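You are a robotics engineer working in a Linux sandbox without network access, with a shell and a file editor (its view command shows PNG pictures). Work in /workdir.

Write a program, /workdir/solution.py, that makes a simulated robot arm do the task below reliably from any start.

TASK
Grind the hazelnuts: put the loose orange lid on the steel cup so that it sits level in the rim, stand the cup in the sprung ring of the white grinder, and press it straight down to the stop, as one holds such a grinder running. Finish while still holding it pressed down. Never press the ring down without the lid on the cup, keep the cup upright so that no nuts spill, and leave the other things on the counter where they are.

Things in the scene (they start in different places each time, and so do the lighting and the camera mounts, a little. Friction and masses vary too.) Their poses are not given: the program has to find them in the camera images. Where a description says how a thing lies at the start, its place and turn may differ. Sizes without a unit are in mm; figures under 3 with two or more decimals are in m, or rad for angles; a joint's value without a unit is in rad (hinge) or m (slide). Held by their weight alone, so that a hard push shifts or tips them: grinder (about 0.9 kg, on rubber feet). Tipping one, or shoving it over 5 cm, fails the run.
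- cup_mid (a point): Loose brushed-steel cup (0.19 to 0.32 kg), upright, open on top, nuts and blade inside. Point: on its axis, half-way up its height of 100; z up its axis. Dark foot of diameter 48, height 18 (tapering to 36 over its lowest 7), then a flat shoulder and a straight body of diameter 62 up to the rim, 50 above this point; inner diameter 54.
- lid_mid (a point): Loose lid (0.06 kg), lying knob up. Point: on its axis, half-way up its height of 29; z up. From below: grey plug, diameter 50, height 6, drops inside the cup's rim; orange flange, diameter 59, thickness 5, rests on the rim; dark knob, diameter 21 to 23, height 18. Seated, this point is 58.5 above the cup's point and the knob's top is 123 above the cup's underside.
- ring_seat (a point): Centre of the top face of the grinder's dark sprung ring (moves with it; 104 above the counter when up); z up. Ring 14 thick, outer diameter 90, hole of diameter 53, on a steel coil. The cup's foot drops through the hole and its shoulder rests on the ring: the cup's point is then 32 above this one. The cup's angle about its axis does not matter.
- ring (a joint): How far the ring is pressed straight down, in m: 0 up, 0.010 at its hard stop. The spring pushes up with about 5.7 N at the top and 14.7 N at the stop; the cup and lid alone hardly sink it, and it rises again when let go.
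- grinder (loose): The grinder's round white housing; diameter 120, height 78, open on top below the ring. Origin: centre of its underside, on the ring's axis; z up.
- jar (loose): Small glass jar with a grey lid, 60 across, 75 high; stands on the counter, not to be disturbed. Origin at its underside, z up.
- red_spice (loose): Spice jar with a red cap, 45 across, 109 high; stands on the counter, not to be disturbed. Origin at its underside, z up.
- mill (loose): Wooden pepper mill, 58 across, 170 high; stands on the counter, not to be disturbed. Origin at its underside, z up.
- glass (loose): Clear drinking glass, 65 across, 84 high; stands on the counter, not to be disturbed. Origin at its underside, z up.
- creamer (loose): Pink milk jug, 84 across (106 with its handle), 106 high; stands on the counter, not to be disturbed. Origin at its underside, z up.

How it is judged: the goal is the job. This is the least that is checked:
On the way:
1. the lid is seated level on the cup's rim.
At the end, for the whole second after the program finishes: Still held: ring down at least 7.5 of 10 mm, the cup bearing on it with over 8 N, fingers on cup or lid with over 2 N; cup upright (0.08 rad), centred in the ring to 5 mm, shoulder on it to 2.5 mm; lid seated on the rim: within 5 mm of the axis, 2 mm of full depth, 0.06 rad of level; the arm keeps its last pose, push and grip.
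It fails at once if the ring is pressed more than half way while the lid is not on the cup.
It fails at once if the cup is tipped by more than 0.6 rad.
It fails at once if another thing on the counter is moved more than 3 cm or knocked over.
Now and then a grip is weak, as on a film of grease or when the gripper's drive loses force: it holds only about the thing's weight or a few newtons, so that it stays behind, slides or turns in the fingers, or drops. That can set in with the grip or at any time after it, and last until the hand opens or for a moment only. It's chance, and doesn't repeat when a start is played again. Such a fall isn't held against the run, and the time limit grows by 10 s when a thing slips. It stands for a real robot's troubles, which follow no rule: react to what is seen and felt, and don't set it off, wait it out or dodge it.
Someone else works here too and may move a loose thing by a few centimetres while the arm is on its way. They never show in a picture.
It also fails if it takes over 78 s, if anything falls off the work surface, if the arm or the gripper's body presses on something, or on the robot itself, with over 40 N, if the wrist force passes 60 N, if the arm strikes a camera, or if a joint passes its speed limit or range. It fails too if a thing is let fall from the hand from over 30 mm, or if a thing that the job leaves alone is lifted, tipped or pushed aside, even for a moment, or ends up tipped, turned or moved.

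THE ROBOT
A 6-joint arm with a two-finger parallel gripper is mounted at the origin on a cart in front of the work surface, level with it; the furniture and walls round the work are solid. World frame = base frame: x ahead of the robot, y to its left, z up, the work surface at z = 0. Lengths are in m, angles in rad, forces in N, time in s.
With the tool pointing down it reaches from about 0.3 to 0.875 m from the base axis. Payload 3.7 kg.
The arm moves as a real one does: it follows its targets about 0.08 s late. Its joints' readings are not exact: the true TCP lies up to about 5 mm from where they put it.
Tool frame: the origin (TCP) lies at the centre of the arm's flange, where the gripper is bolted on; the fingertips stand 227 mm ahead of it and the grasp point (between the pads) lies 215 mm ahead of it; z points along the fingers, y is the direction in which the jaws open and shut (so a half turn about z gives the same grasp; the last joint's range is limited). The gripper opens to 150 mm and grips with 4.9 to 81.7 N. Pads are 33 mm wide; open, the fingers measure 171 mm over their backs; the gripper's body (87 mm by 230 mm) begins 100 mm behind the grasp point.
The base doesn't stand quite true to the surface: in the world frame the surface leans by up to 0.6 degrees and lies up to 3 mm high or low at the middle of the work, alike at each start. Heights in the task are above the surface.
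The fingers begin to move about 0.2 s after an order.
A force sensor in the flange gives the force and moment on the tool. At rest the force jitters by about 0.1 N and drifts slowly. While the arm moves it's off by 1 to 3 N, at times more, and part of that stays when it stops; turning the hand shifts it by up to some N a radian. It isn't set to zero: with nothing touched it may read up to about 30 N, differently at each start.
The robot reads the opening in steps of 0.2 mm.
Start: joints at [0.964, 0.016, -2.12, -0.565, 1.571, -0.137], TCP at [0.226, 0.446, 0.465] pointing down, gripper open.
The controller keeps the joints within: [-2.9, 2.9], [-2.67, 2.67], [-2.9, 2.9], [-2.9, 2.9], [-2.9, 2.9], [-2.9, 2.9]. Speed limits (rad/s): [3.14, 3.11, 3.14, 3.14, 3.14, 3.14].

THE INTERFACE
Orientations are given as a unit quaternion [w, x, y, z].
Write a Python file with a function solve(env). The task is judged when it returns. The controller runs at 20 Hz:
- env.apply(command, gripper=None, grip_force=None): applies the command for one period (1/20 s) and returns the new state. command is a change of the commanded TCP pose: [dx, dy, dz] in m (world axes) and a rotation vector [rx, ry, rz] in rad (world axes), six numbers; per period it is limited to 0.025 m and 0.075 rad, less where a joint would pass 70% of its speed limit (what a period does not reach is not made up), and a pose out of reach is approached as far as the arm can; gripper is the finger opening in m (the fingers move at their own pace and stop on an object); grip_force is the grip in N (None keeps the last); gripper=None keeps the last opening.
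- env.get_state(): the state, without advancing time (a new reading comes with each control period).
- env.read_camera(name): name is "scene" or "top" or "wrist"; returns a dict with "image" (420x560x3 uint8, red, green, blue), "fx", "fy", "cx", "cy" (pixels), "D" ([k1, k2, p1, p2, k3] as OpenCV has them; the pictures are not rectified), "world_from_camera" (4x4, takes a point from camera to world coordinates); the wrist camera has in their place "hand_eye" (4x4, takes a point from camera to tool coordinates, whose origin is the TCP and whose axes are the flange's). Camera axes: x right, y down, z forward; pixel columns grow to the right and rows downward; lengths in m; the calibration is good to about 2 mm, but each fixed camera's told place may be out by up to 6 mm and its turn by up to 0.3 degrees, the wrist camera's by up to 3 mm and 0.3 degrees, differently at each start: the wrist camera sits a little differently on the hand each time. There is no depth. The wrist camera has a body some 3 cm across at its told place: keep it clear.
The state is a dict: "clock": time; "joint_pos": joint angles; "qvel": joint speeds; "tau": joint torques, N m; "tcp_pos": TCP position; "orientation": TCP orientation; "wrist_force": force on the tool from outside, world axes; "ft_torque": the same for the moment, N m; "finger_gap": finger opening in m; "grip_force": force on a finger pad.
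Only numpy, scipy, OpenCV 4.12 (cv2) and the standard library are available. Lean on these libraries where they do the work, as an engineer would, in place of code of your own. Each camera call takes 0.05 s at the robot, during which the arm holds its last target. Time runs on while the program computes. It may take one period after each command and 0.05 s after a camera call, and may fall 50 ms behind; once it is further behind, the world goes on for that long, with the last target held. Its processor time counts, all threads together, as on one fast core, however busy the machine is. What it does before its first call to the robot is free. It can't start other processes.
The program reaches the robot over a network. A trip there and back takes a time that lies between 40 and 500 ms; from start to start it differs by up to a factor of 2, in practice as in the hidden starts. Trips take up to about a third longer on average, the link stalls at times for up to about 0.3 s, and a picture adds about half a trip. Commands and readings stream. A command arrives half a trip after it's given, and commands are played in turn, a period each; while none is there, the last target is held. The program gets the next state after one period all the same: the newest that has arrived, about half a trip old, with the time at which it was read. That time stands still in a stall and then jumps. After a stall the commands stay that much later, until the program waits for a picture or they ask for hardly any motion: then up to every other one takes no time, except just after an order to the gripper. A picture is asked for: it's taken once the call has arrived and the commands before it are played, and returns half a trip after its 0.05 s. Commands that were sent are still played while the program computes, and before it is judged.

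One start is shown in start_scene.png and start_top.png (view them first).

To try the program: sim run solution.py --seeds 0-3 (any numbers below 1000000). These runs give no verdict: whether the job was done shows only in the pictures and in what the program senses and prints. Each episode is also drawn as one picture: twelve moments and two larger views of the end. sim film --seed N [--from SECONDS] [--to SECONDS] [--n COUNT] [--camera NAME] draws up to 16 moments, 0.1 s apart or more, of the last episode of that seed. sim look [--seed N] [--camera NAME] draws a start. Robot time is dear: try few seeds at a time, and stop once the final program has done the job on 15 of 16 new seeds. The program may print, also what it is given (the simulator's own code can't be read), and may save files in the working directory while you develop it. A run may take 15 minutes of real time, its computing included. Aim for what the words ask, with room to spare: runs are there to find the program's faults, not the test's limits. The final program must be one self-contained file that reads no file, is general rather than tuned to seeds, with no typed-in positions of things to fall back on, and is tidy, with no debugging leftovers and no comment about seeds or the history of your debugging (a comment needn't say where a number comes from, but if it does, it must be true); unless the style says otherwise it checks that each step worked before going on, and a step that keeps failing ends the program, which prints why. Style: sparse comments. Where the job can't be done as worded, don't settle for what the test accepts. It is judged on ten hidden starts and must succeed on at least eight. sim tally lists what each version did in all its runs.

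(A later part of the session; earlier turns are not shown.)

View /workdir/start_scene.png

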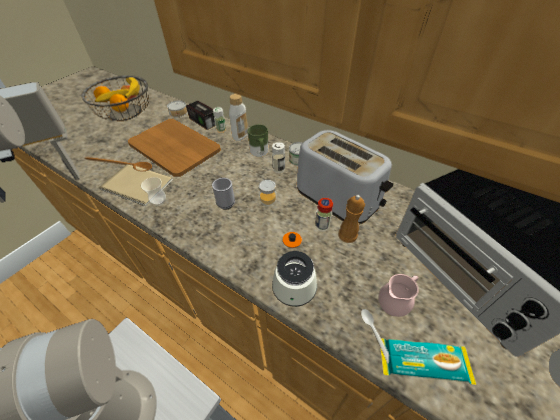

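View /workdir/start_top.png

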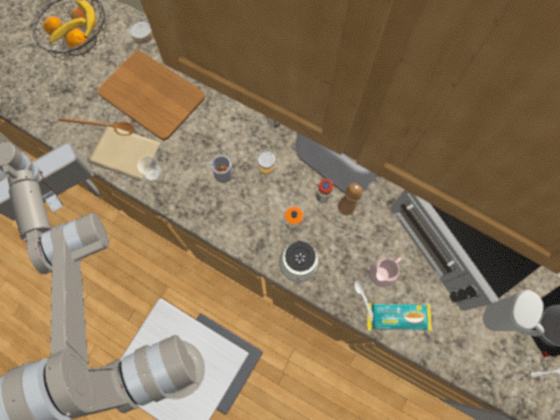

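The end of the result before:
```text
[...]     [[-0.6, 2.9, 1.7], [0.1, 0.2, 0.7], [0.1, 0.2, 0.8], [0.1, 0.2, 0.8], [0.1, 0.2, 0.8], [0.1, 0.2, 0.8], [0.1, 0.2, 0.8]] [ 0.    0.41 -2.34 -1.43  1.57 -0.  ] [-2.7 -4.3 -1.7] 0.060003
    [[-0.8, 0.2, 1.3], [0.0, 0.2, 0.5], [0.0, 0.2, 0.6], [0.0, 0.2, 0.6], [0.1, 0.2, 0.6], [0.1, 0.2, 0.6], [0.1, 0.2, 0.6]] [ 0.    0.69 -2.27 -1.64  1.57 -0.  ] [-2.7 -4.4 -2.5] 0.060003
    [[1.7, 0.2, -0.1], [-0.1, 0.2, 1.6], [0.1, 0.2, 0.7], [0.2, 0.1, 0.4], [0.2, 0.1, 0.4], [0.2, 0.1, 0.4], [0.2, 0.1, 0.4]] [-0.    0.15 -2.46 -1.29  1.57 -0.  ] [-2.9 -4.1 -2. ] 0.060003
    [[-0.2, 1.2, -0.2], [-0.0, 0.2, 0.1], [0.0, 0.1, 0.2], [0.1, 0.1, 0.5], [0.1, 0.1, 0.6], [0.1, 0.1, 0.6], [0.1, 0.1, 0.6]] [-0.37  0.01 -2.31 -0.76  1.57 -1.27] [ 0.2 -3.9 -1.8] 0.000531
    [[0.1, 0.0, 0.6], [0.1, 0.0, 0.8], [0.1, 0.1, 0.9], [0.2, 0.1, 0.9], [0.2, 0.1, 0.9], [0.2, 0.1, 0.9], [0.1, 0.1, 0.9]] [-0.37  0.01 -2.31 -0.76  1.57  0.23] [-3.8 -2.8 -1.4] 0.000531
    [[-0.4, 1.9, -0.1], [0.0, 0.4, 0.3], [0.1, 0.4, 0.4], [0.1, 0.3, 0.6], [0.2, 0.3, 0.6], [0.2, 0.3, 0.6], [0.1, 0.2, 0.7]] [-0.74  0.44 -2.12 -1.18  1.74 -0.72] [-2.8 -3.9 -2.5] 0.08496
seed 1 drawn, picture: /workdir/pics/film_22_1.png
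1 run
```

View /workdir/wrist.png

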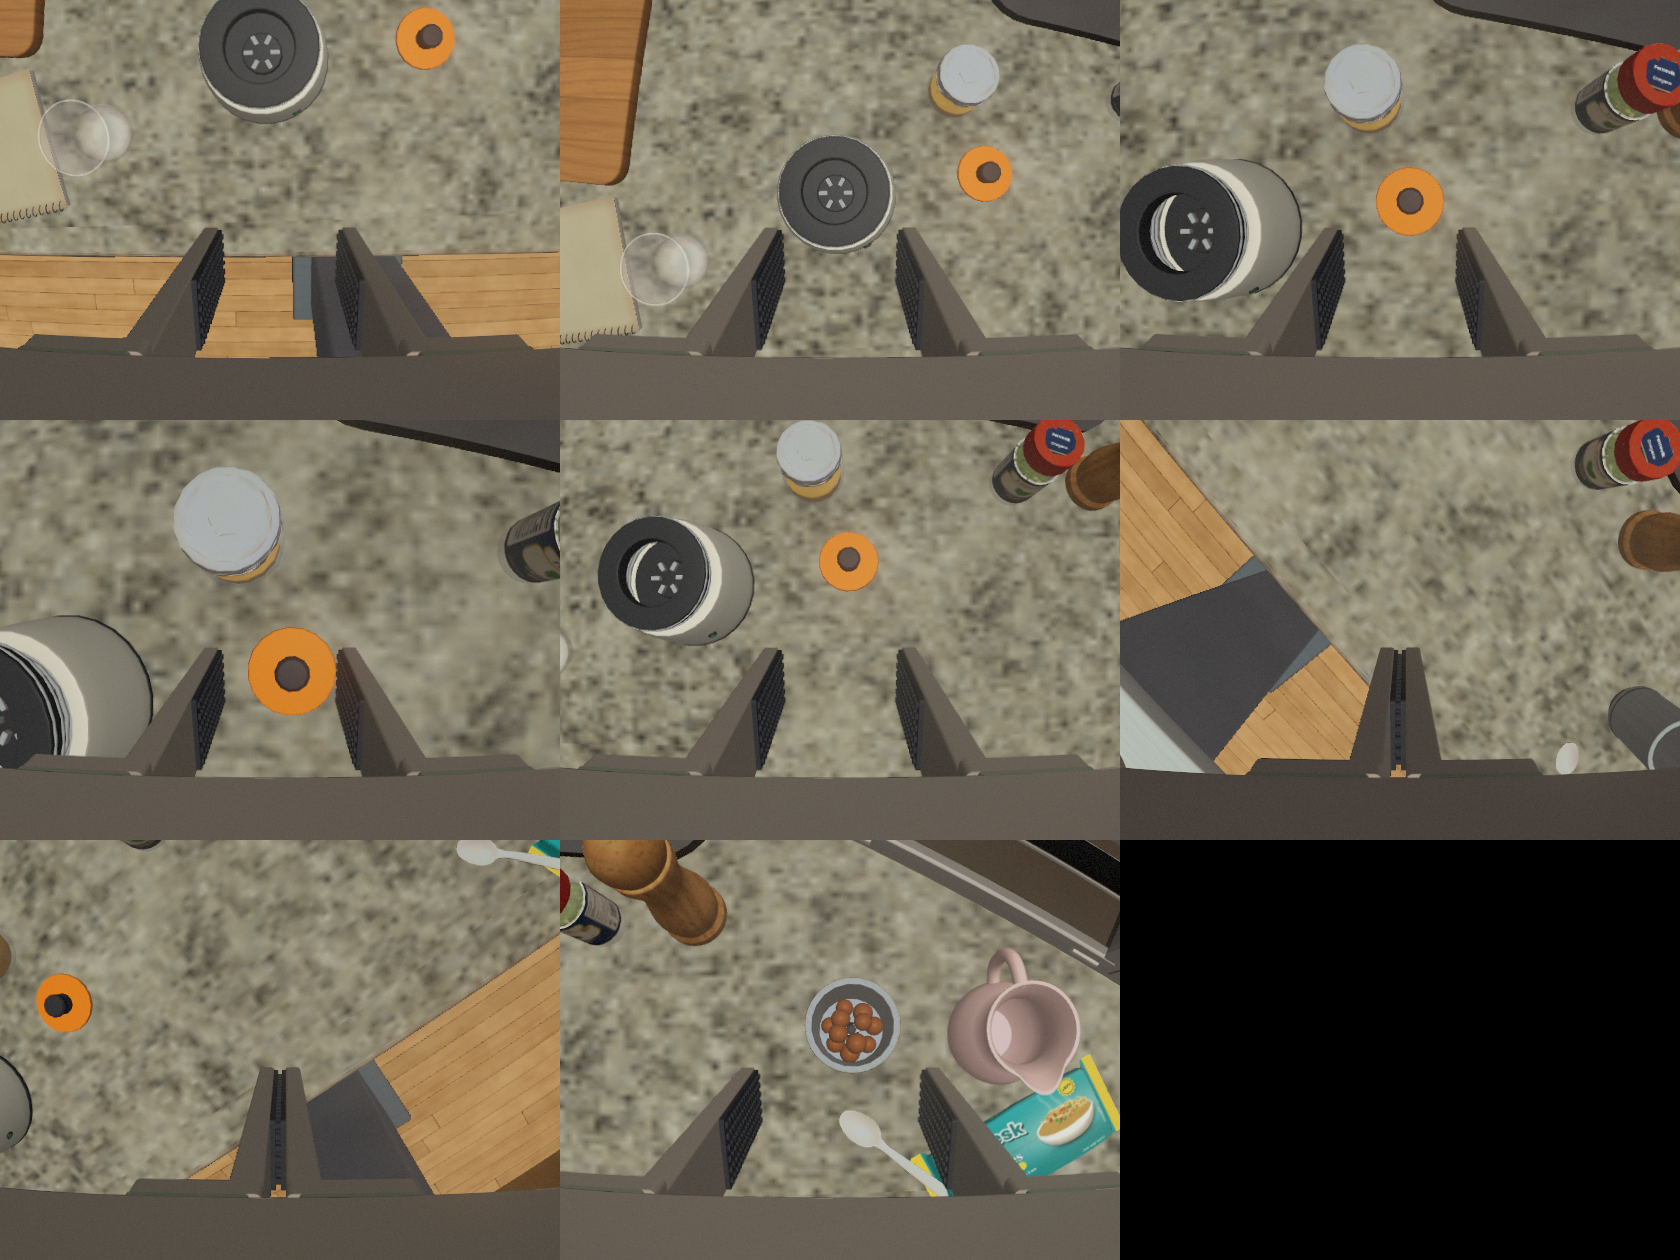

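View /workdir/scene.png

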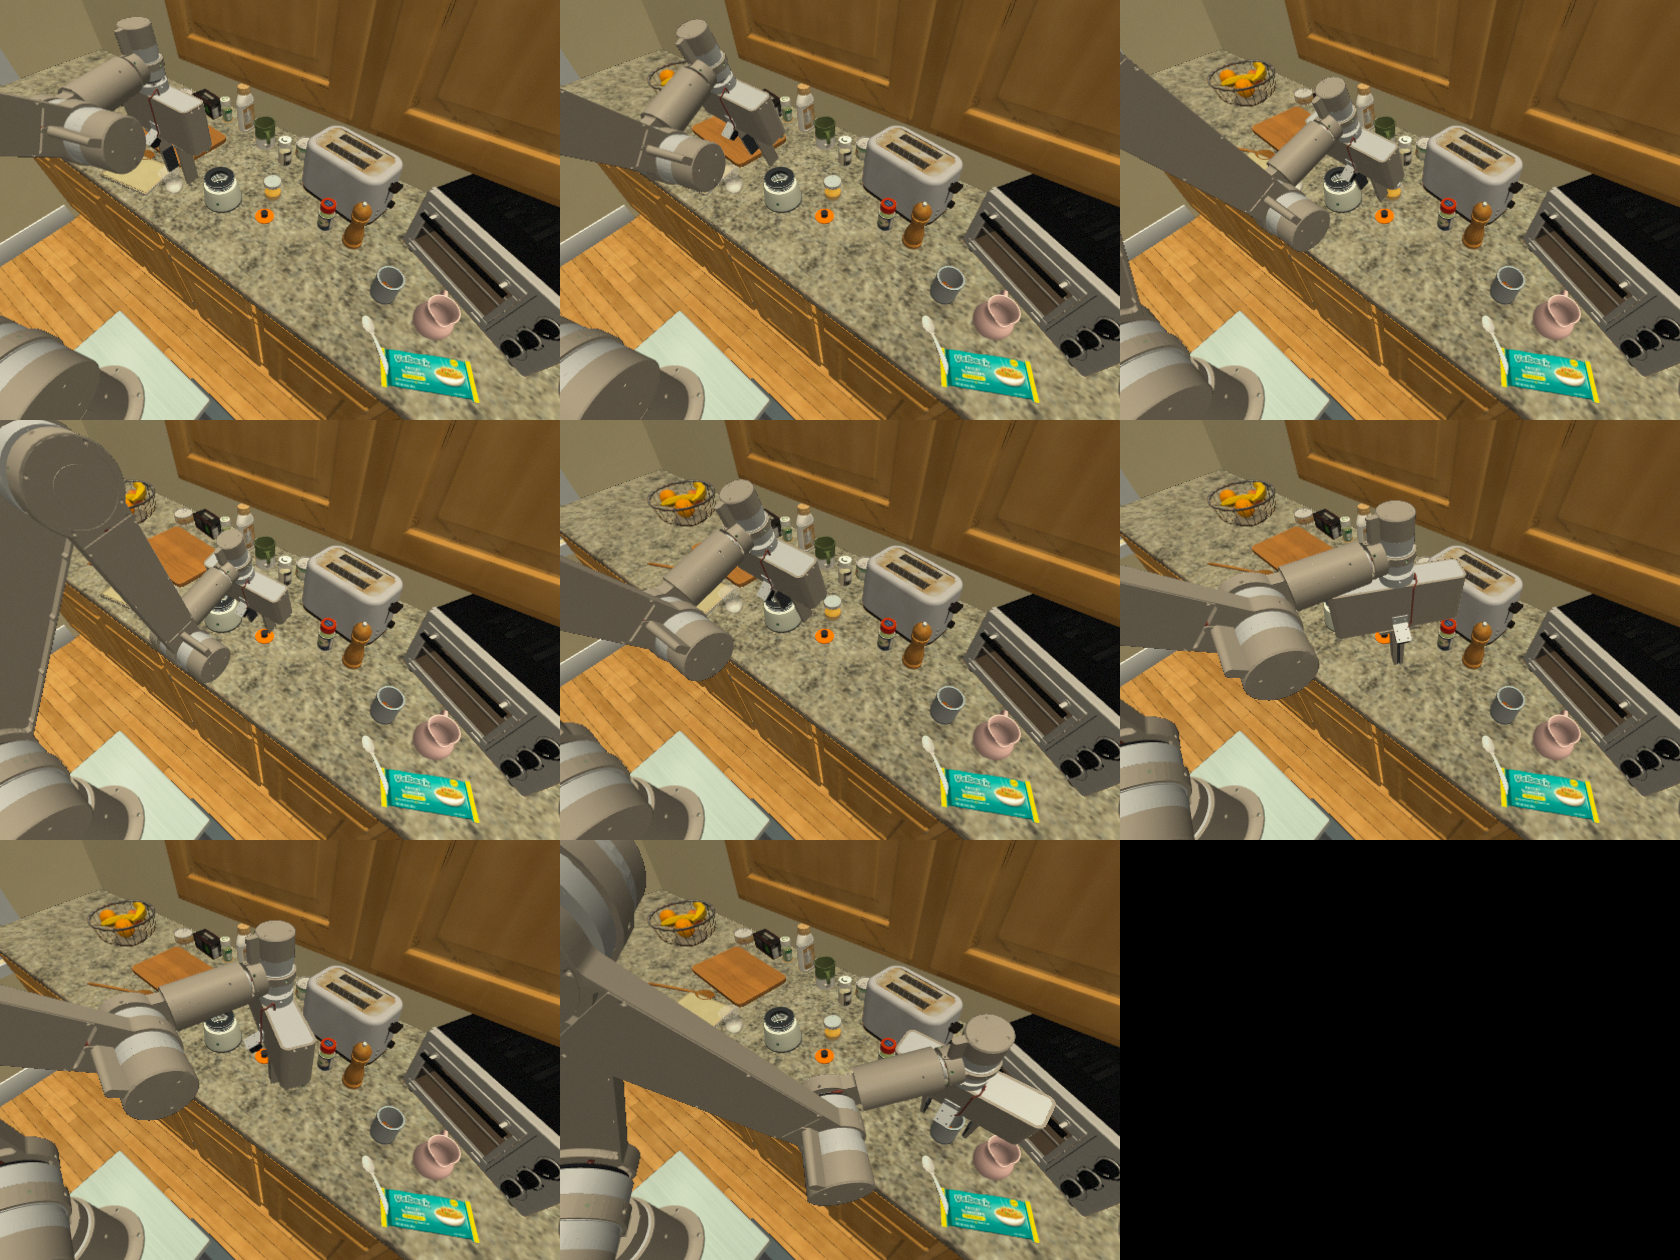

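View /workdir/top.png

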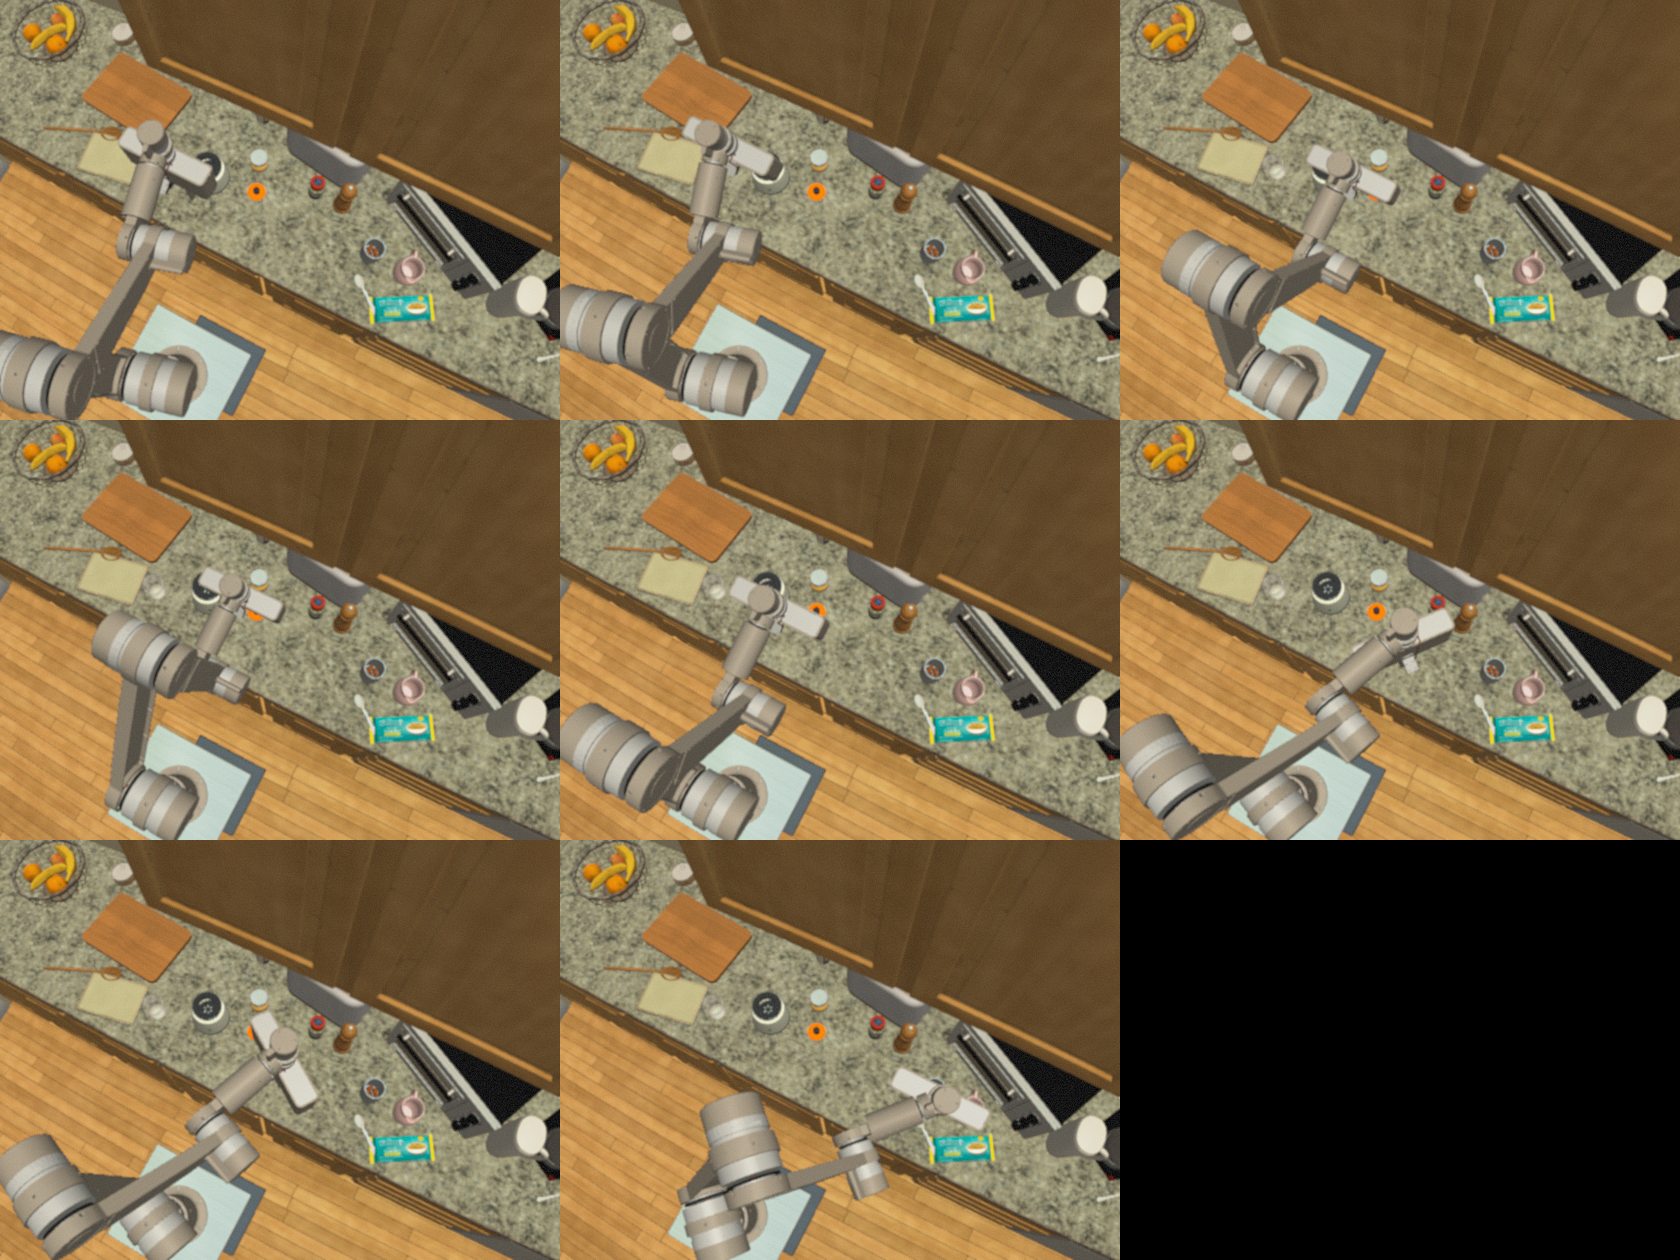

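```bash
cd /workdir; cat > g3.py <<'E'
import cv2,numpy as np,pickle,glob
from scipy.spatial.transform import Rotation as R
def proj(c,P):
    T=np.linalg.inv(c['world_from_camera']);p=P@T[:3,:3].T+T[:3,3]
    x=p[...,:2]/p[...,2:];r=(x**2).sum(-1,keepdims=True);x=x*(1+c['D'][0]*r)
    return x*c['fx']+[c['cx'],c['cy']]
def ray(c,uv):
    K=np.array([[c['fx'],0,c['cx']],[0,c['fy'],c['cy']],[0,0,1]])
    x=cv2.undistortPoints(np.array([[uv]],float),K,c['D'])[0,0]
    T=c['world_from_camera'];r=T[:3,:3]@np.r_[x,1];return T[:3,3],r/np.linalg.norm(r)
l,p=pickle.load(open('p2.pkl','rb'))
s,d=p[5];Q=R.from_quat(s['orientation'],scalar_first=True)
def tri(a,b):
    o1,r1=ray(d['top'],a);o2,r2=ray(d['scene'],b)
    t=np.linalg.lstsq(np.c_[r1,-r2],o2-o1,rcond=None)[0];return Q.inv().apply((o1+r1*t[0]+o2+r2*t[1])/2-s['tcp_pos'])
print('conn',tri((289,243),(282,213)),'wtop',tri((285,202),(275,92)))
out=[]
for k in(5,6):
  s,d=p[k];Q=R.from_quat(s['orientation'],scalar_first=True)
  for n in('scene','top'):
    im=cv2.resize(d[n]['image'][...,::-1],None,fx=4,fy=4,interpolation=cv2.INTER_CUBIC)
    P=[[x,y,z] for x in(-.0435,.0435) for y in(-.115,.115) for z in(0,.115)]+[[.04*np.cos(a),.04*np.sin(a),z] for a in np.arange(0,6.28,.4) for z in(-.13,)]+[[-.08,0,.06],[-.08,0,.1],[.0165,0,.227],[-.0165,0,.227]]
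    for u in proj(d[n],s['tcp_pos']+Q.apply(P)): cv2.circle(im,tuple((u*4+1.5).astype(int).tolist()),3,(0,0,255),-1)
    out.append(im[300:1200,700:1500])
cv2.imwrite('m.png',np.vstack([np.hstack(out[:2]),np.hstack(out[2:])]))
# cabinet: mean image on plane x=X0
out=[]
for X0 in(.655,.665,.675):
  row=[]
  for n in('top','scene'):
    acc=0
    for f in sorted(glob.glob('data/*.pkl')):
      s,d=pickle.load(open(f,'rb'));c=d[n]
      Z,Y=np.meshgrid(np.arange(.55,0.3,-.001),np.arange(.45,-.4,-.001),indexing='ij')
      uv=proj(c,np.stack([Z*0+X0,Y,Z],-1)).astype('f4')
      acc=acc+cv2.remap(c['image'][...,::-1].copy(),uv[...,0],uv[...,1],cv2.INTER_CUBIC)/21
    o=np.clip(acc*1.6,0,255).astype('u1');cv2.line(o,(0,180),(900,180),(255,255,0));row.append(o)
  out.append(np.hstack(row))
cv2.imwrite('m2.png',np.vstack(out))
cv2.imwrite('m3.png',np.hstack([cv2.resize(p[k][1]['wrist']['image'][a:a+250,170:400,::-1],None,fx=3,fy=3,interpolation=cv2.INTER_CUBIC) for k,a in((3,130),(7,110))]))
E
python3 g3.py
```

View /workdir/m.png

View /workdir/m2.png

View /workdir/m3.png

```text
conn [-0.03820733  0.00054273  0.09832302] wtop [-0.0031884  -0.00104938 -0.11215971]
```

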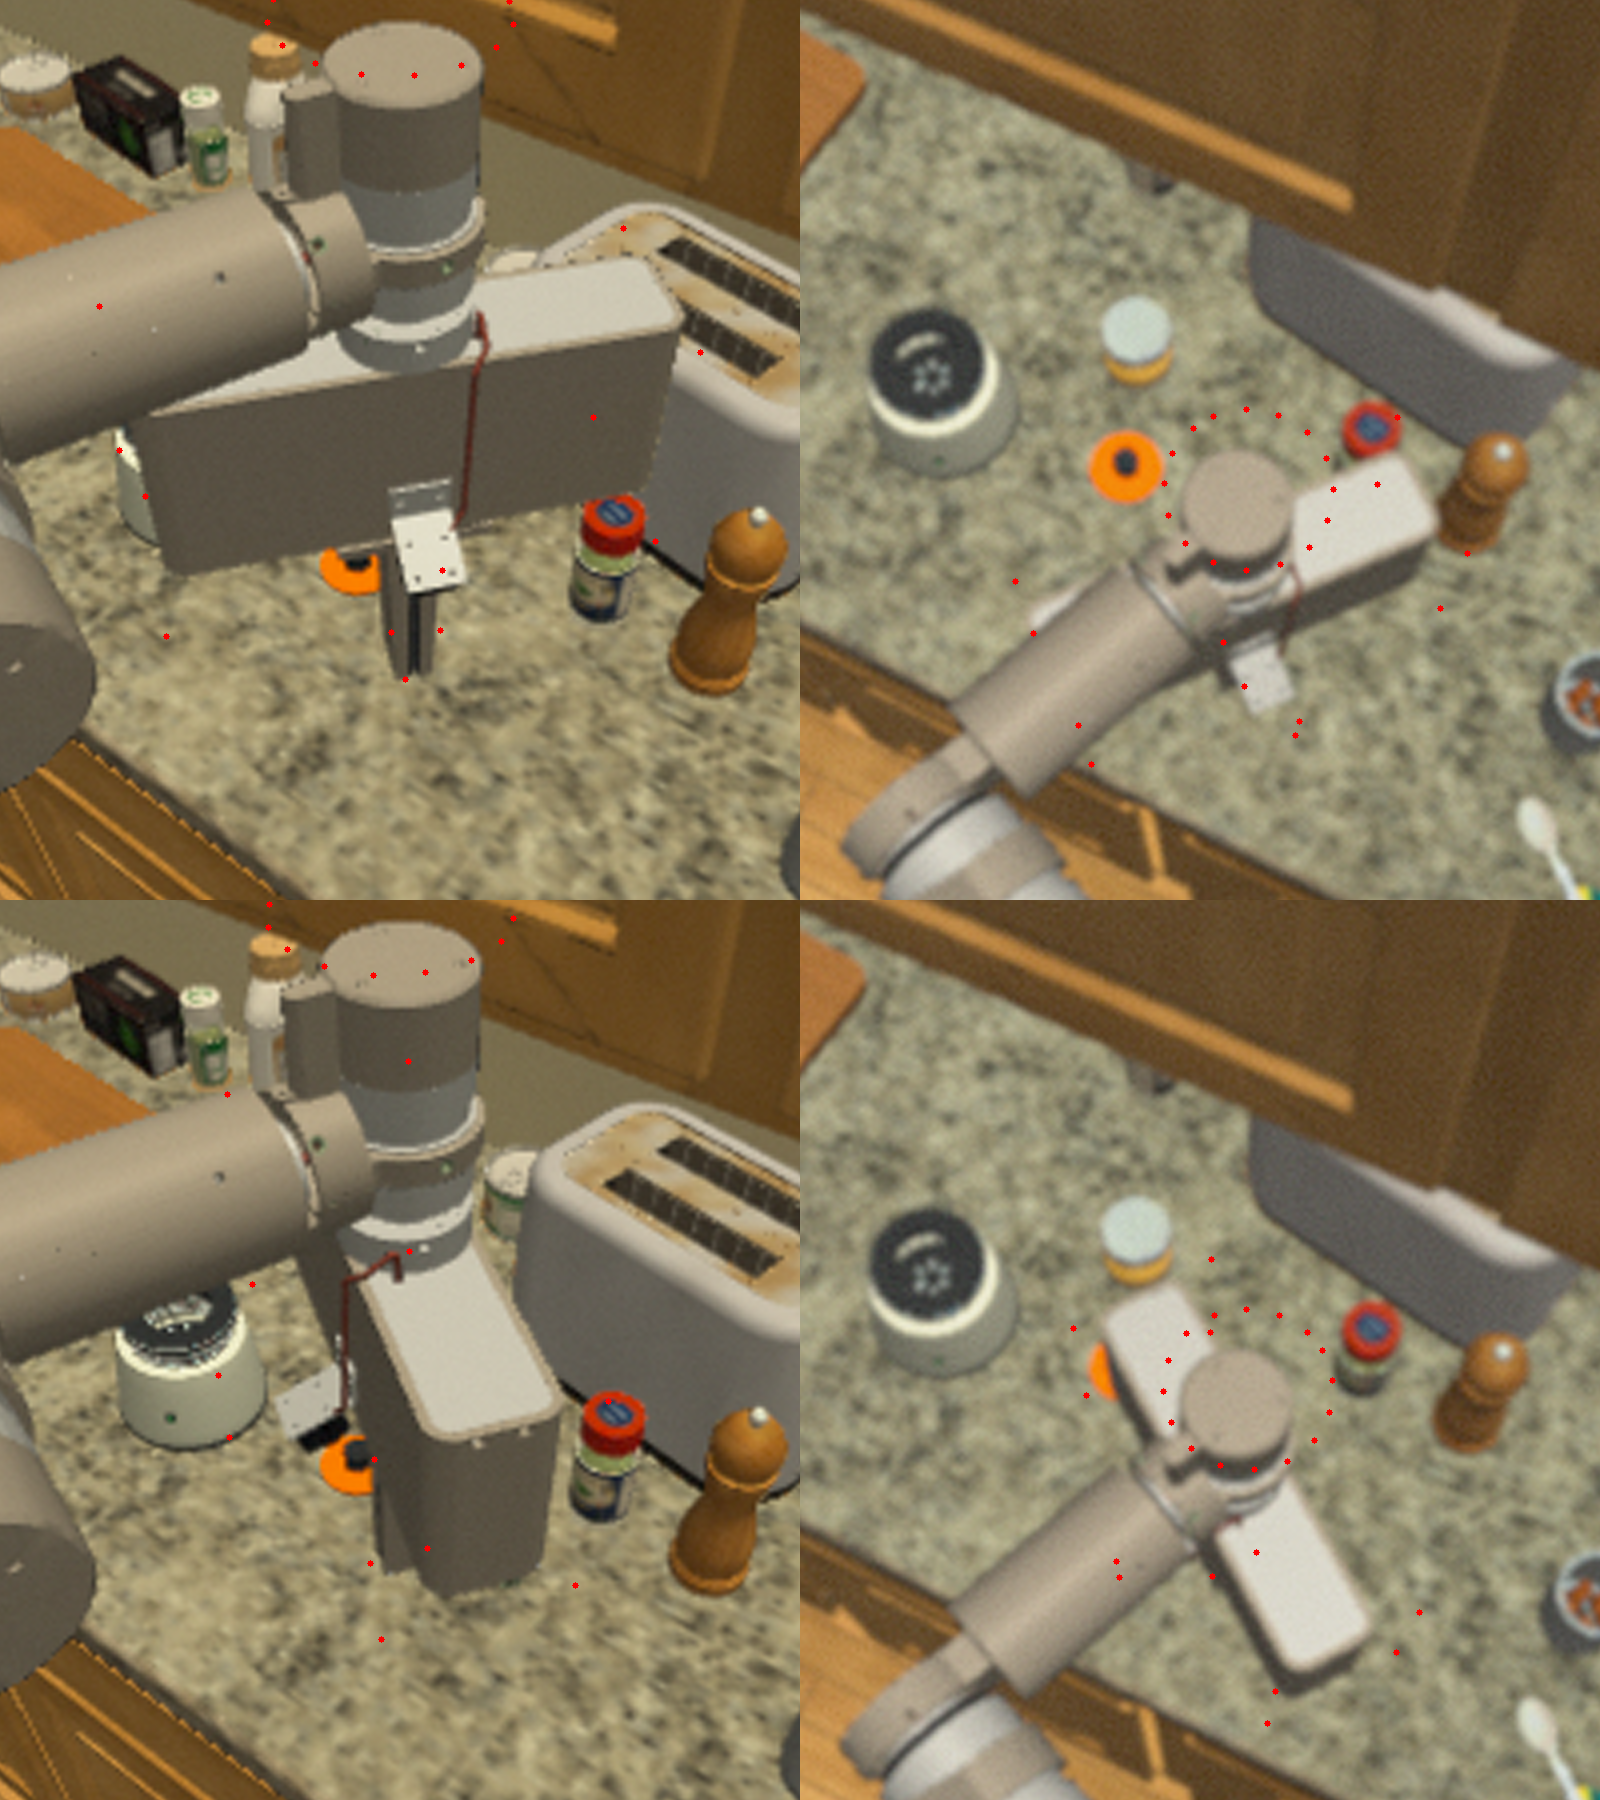

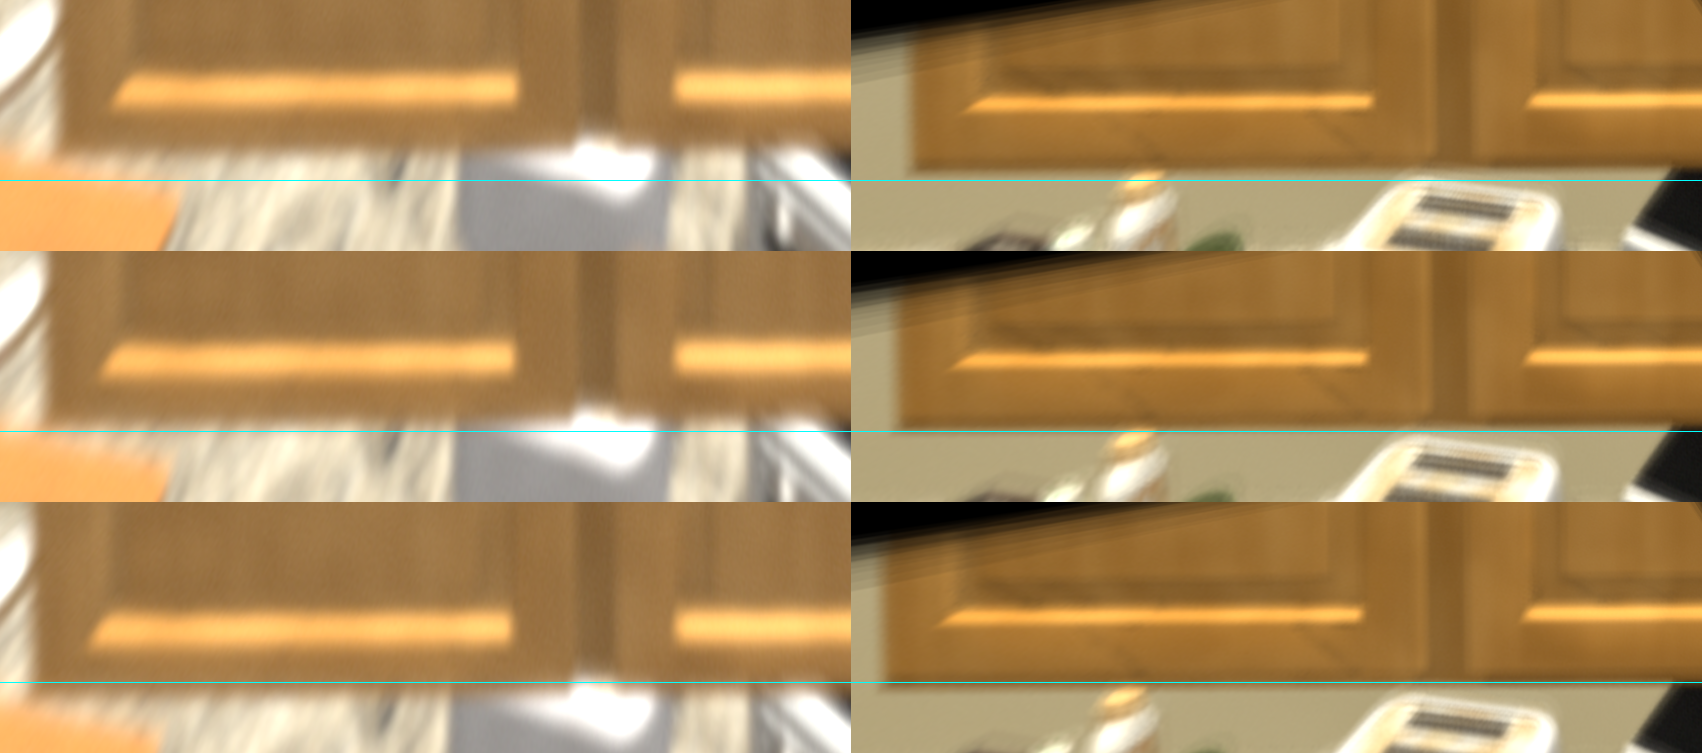

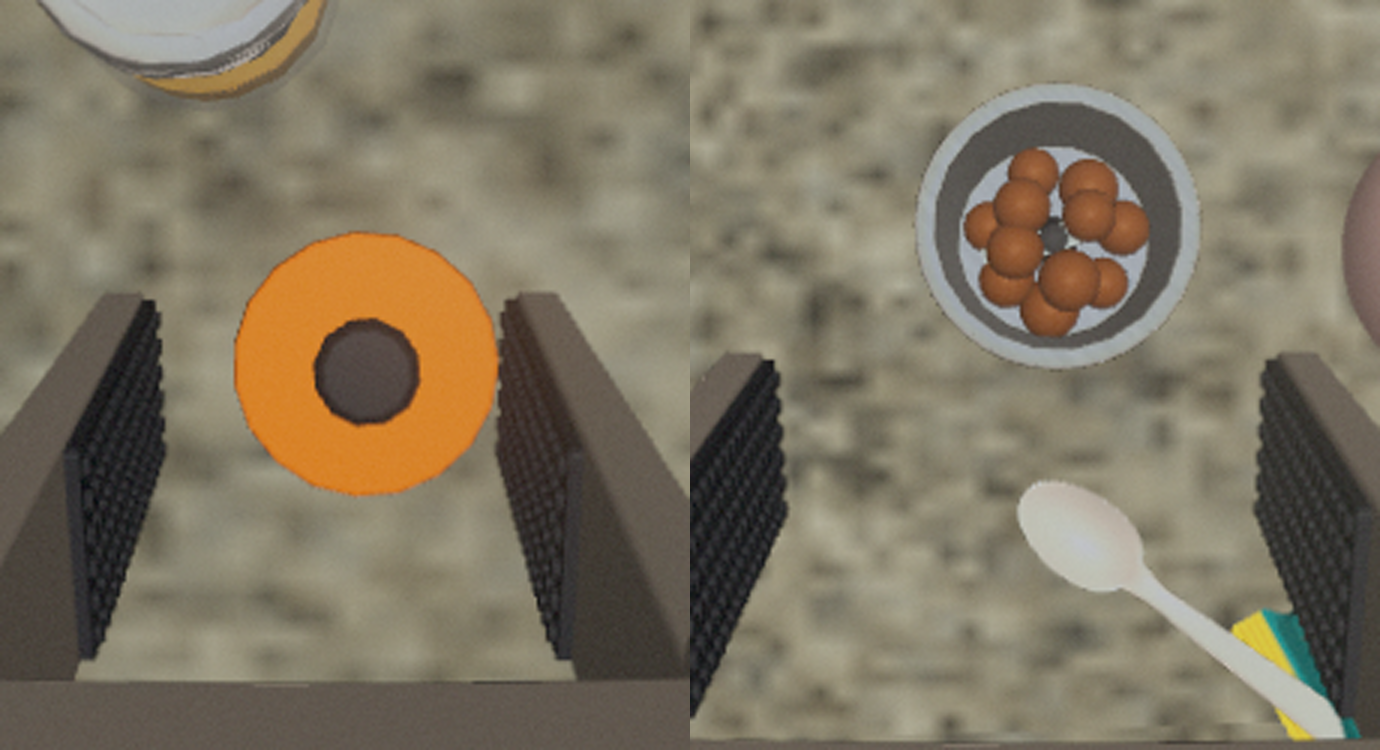

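```bash
cd /workdir; cat > vision.py <<'E'
"""Put the lid on the cup, stand the cup in the grinder's ring and hold it pressed down."""
from collections import namedtuple

import cv2
import numpy as np
from scipy import ndimage
from scipy.optimize import least_squares
from scipy.spatial.transform import Rotation

cv2.setNumThreads(1)
UP = np.array([0.0, 0.0, 1.0])

# A thing's point is the centre of its top face: the lid's flange, the cup's rim, the ring.
LID_R, FLANGE, PLUG, KNOB_R, KNOB_H = 0.0295, 0.005, 0.006, 0.0115, 0.018
CUP_R, CUP_BORE, CUP_H, FOOT = 0.031, 0.027, 0.100, 0.018
RING_R, RING_BORE, RING_Z, STROKE = 0.045, 0.0265, 0.104, 0.010
LID_LEVELS = (PLUG + FLANGE, CUP_H + FLANGE, RING_Z - FOOT + CUP_H + FLANGE)


class Failure(Exception):
    """A step did not work."""


# ---------------------------------------------------------------- vision

class View:
    """A picture with its calibration and the camera's pose in the world."""

    def __init__(self, shot, pose):
        self.rgb = shot["image"].astype(np.float32) / 255
        self.K = np.array([[shot["fx"], 0, shot["cx"]], [0, shot["fy"], shot["cy"]], [0, 0, 1]])
        self.D = np.asarray(shot["D"], float)
        self.eye = pose[:3, 3]
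        self.from_world = np.linalg.inv(pose)[:3]

    def project(self, points):
        local = points @ self.from_world[:, :3].T + self.from_world[:, 3]
        return cv2.projectPoints(local, np.zeros(3), np.zeros(3), self.K, self.D)[0][:, 0]

    def plan(self, grid, z):
        """The picture resampled on a level plane: rows run along y, columns along x."""
        plane = np.array([[grid.step, 0, grid.x], [0, grid.step, grid.y], [0, 0, z], [0, 0, 1]])
        maps = cv2.initUndistortRectifyMap(self.K, self.D, np.linalg.inv(self.from_world @ plane),
                                           np.eye(3), (grid.cols, grid.rows), cv2.CV_32FC1)
        return cv2.remap(self.rgb, *maps, cv2.INTER_LINEAR, borderMode=cv2.BORDER_REPLICATE)


class Grid(namedtuple("Grid", "x y cols rows step")):
    """A patch of the counter, with filters that respond to round things."""

    def offsets(self, radius):
        n = int(radius / self.step) + 2
        dy, dx = np.mgrid[-n:n + 1, -n:n + 1].astype(np.float32) * self.step
        return dx, dy, np.hypot(dx, dy)

    def band(self, image, inner, outer):
        r = self.offsets(outer)[2]
        kernel = ((r >= inner) & (r <= outer)).astype(np.float32)
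        return cv2.filter2D(image, -1, kernel / kernel.sum())

    def spot(self, image, radius):
        return self.band(image, 0, 0.8 * radius) - self.band(image, 1.4 * radius, 2 * radius)

    def edge(self, image, radius):
        """How steadily the image brightens outward across a circle, from -1 to 1."""
        gx, gy = cv2.Sobel(image, -1, 1, 0) / 8, cv2.Sobel(image, -1, 0, 1) / 8
        size = cv2.magnitude(gx, gy) + 0.015
        dx, dy, r = self.offsets(radius)
        weight = np.maximum(0, 1 - np.abs(r - radius) / self.step)
        weight /= weight.sum() * radius
        return cv2.filter2D(gx / size, -1, weight * dx) + cv2.filter2D(gy / size, -1, weight * dy)

    def peak(self, score):
        _, best, _, (col, row) = cv2.minMaxLoc(score)
        return np.array([self.x + col * self.step, self.y + row * self.step]), best

    def distance(self, point):
        rows, cols = np.ogrid[:self.rows, :self.cols]
        return np.hypot(self.x + cols * self.step - point[0], self.y + rows * self.step - point[1])


def grey(rgb):
    return cv2.cvtColor(rgb, cv2.COLOR_RGB2GRAY)


def orange(rgb):
    return rgb[..., 0] - rgb[..., 2]


def lid_score(view, grid, z):
    tint = orange(view.plan(grid, z))
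    flange = grid.band(tint, 0.016, 0.026)
    return flange - np.maximum(grid.band(tint, 0.034, 0.044), grid.band(tint, 0, 0.008))


def cup_score(view, grid, z):
    rgb = view.plan(grid, z)
    blue = np.ascontiguousarray(rgb[..., 2])
    rim = grid.edge(blue, CUP_BORE - 0.001) - grid.edge(blue, CUP_R + 0.001)
    return rim / 2 - 2 * np.maximum(0, grid.band(orange(rgb), 0.024, CUP_R))


def ring_score(view, grid, z):
    light = grey(view.plan(grid, z))
    contrast = grid.band(light, 0.047, 0.055) - grid.band(light, 0.031, 0.042)
    return grid.edge(light, RING_R) / 2 + contrast


def bystander_scores(view, grid):
    def column(colour, radius, heights):
        return np.mean([grid.spot(colour(*cv2.split(view.plan(grid, z))), radius) for z in heights], 0)

    return {
        "mill": column(lambda r, g, b: np.clip((g - b) / (r + 0.05), 0, 0.3), 0.025, (0.02, 0.08, 0.14)),
        "red_spice": column(lambda r, g, b: r - 2 * g + b, 0.022, (0.10,)),
        "creamer": column(lambda r, g, b: np.clip(r - 2 * g + b, 0, 0.12), 0.04, (0.04, 0.09)),
        "jar": column(lambda r, g, b: b, 0.027, (0.075,)) + column(lambda r, g, b: r - b, 0.025, (0.015,)),
        "glass": column(lambda r, g, b: b, 0.02, (0.005,)),
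    }


COUNTER = Grid(0.37, -0.53, 150, 400, 0.0025)


def survey(views):
    """Rough places of everything on the counter, from the two fixed cameras."""
    grid = COUNTER
    for view in views:
        counter = np.median(view.plan(grid, 0)[::4, ::4], axis=(0, 1))
        view.rgb = view.rgb * (counter.mean() / counter)
    free = np.ones((grid.rows, grid.cols), np.float32)

    def best(scores):
        # The dilation forgives the cameras' disagreement.
        slack = np.ones((5, 5), np.uint8)
        total = np.mean([cv2.dilate(score, slack) for score in scores], 0)
        return grid.peak(cv2.GaussianBlur(total, (0, 0), 1.5) * free)

    def claim(name, scores, z, least, radius):
        xy, score = best(scores)
        DBG[name] = round(score, 2)
        if score < least:
            raise Failure(f"the {name} is not to be seen on the counter")
        things[name] = np.append(xy, z)
        free[grid.distance(xy) < radius] = 0
        DBG[name + '2'] = round(best(scores)[1], 2)

    things = {}
    levels = {z: [lid_score(view, grid, z) for view in views] for z in LID_LEVELS}
    z = max(levels, key=lambda level: best(levels[level])[1])
    claim("lid", levels[z], z, 0.2, 0.045)
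    free[:] = 1
    if z == LID_LEVELS[2]:
        things["ring"] = np.append(things["lid"][:2], RING_Z)
    else:
        claim("ring", [ring_score(view, grid, RING_Z) for view in views], RING_Z, 0.2, 0.07)
    if z == LID_LEVELS[0]:
        claim("cup", [cup_score(view, grid, CUP_H) for view in views], CUP_H, 0.15, 0.05)
    else:
        things["cup"] = things["lid"] - FLANGE * UP
    for name, radius in (("lid", 0.05), ("ring", 0.075)):
        free[grid.distance(things[name]) < radius] = 0
    scores = [bystander_scores(view, grid) for view in views]
    for name in scores[0]:
        claim(name, [score[name] for score in scores], 0, 0, 0.05)
    return things
DBG={}
E
cat > t1.py <<'E'
from vision import *
import pickle,glob,time
out=[];gaps=[]
rad=dict(lid=.0295,ring=.06,cup=.031,mill=.029,red_spice=.0225,creamer=.042,jar=.03,glass=.0325)
for f in sorted(glob.glob('data/*.pkl')):
    s,d=pickle.load(open(f,'rb'))
    t=time.process_time()
    vs=[View(d[n],d[n]['world_from_camera']) for n in('top','scene')]
    th=survey(vs);t=time.process_time()-t
    g=[min((round(1000*(np.linalg.norm((th[a]-th[b])[:2])-rad[a]-rad[b])),b) for b in th if b!=a) for a in('lid','cup')]
    print(round(t,2),th['lid'][2],list(DBG.values()),g)
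    im=d['top']['image'][...,::-1].copy()
    for k,p in th.items():
        u=vs[0].project(p[None])[0].astype(int).tolist();cv2.circle(im,u,2,(0,255,0),-1);cv2.putText(im,k[:3],(u[0]+8,u[1]),0,.4,(255,255,0))
    out.append(im[110:320,100:460])
print(list(DBG))
while len(out)%5: out.append(out[0]*0)
cv2.imwrite('m.png',np.vstack([np.hstack(out[i:i+5]) for i in range(0,len(out),5)]))
E
python3 t1.py
```

View /workdir/m.png

```text
0.3 0.011 [0.72, 0.21, 0.72, 0.24, 0.67, 0.37, 0.19, 0.12, 0.25, 0.23, 0.11, 0.06, 0.69, 0.44, 0.31, 0.29] [(26, 'jar'), (22, 'glass')]
0.3 0.011 [0.8, 0.21, 0.69, 0.24, 0.71, 0.38, 0.18, 0.12, 0.25, 0.21, 0.1, 0.06, 0.67, 0.36, 0.35, 0.29] [(60, 'ring'), (105, 'jar')]
0.3 0.011 [0.68, 0.2, 0.75, 0.25, 0.79, 0.4, 0.19, 0.12, 0.26, 0.2, 0.1, 0.05, 0.72, 0.33, 0.32, 0.28] [(290, 'jar'), (90, 'creamer')]
0.3 0.011 [0.69, 0.17, 0.67, 0.23, 0.63, 0.32, 0.19, 0.11, 0.23, 0.14, 0.1, 0.05, 0.62, 0.31, 0.3, 0.27] [(73, 'jar'), (197, 'jar')]
0.29 0.011 [0.72, 0.21, 0.73, 0.21, 0.71, 0.34, 0.17, 0.11, 0.24, 0.2, 0.11, 0.06, 0.61, 0.41, 0.33, 0.31] [(42, 'red_spice'), (102, 'jar')]
0.29 0.011 [0.73, 0.2, 0.75, 0.23, 0.78, 0.36, 0.18, 0.12, 0.24, 0.2, 0.1, 0.06, 0.61, 0.47, 0.33, 0.32] [(38, 'red_spice'), (114, 'lid')]
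0.28 0.011 [0.76, 0.21, 0.7, 0.26, 0.74, 0.32, 0.2, 0.11, 0.29, 0.26, 0.1, 0.05, 0.7, 0.36, 0.34, 0.31] [(41, 'ring'), (237, 'jar')]
0.29 0.011 [0.7, 0.19, 0.65, 0.24, 0.74, 0.34, 0.18, 0.1, 0.27, 0.16, 0.1, 0.05, 0.65, 0.33, 0.33, 0.3] [(96, 'ring'), (34, 'ring')]
0.3 0.011 [0.69, 0.19, 0.69, 0.23, 0.71, 0.31, 0.18, 0.11, 0.25, 0.21, 0.11, 0.06, 0.63, 0.39, 0.29, 0.25] [(182, 'jar'), (100, 'ring')]
0.3 0.011 [0.73, 0.19, 0.69, 0.21, 0.66, 0.35, 0.2, 0.11, 0.24, 0.14, 0.11, 0.06, 0.65, 0.42, 0.3, 0.29] [(95, 'cup'), (80, 'mill')]
0.3 0.011 [0.71, 0.21, 0.74, 0.24, 0.75, 0.37, 0.18, 0.12, 0.26, 0.2, 0.1, 0.06, 0.69, 0.38, 0.33, 0.29] [(27, 'jar'), (36, 'glass')]
0.29 0.011 [0.7, 0.17, 0.76, 0.25, 0.69, 0.43, 0.19, 0.1, 0.26, 0.17, 0.09, 0.06, 0.54, 0.35, 0.34, 0.33] [(79, 'ring'), (41, 'mill')]
0.29 0.011 [0.73, 0.2, 0.69, 0.25, 0.7, 0.35, 0.19, 0.11, 0.25, 0.17, 0.1, 0.05, 0.67, 0.36, 0.34, 0.31] [(146, 'jar'), (47, 'ring')]
0.29 0.011 [0.72, 0.17, 0.67, 0.22, 0.72, 0.27, 0.18, 0.11, 0.24, 0.15, 0.1, 0.05, 0.63, 0.3, 0.31, 0.28] [(57, 'cup'), (57, 'lid')]
0.29 0.011 [0.72, 0.21, 0.72, 0.22, 0.7, 0.36, 0.18, 0.11, 0.24, 0.21, 0.11, 0.06, 0.62, 0.35, 0.32, 0.27] [(79, 'mill'), (82, 'jar')]
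0.29 0.011 [0.72, 0.21, 0.67, 0.26, 0.7, 0.36, 0.2, 0.12, 0.27, 0.21, 0.1, 0.05, 0.69, 0.49, 0.35, 0.3] [(42, 'mill'), (218, 'jar')]
0.29 0.011 [0.73, 0.18, 0.69, 0.23, 0.69, 0.29, 0.18, 0.1, 0.23, 0.16, 0.1, 0.05, 0.62, 0.3, 0.28, 0.25] [(29, 'mill'), (137, 'jar')]
0.26 0.011 [0.83, 0.22, 0.81, 0.26, 0.76, 0.37, 0.2, 0.11, 0.28, 0.23, 0.1, 0.05, 0.71, 0.42, 0.32, 0.31] [(28, 'ring'), (163, 'jar')]
0.24 0.011 [0.79, 0.2, 0.65, 0.23, 0.77, 0.39, 0.17, 0.11, 0.26, 0.19, 0.1, 0.05, 0.65, 0.51, 0.33, 0.29] [(56, 'red_spice'), (66, 'lid')]
0.24 0.011 [0.78, 0.2, 0.66, 0.23, 0.75, 0.34, 0.2, 0.11, 0.26, 0.21, 0.1, 0.05, 0.6, 0.46, 0.33, 0.3] [(121, 'red_spice'), (33, 'creamer')]
0.24 0.011 [0.77, 0.21, 0.78, 0.26, 0.63, 0.31, 0.19, 0.1, 0.25, 0.25, 0.11, 0.05, 0.68, 0.35, 0.32, 0.3] [(50, 'ring'), (129, 'ring')]
['lid', 'lid2', 'ring', 'ring2', 'cup', 'cup2', 'mill', 'mill2', 'red_spice', 'red_spice2', 'creamer', 'creamer2', 'jar', 'jar2', 'glass', 'glass2']
```

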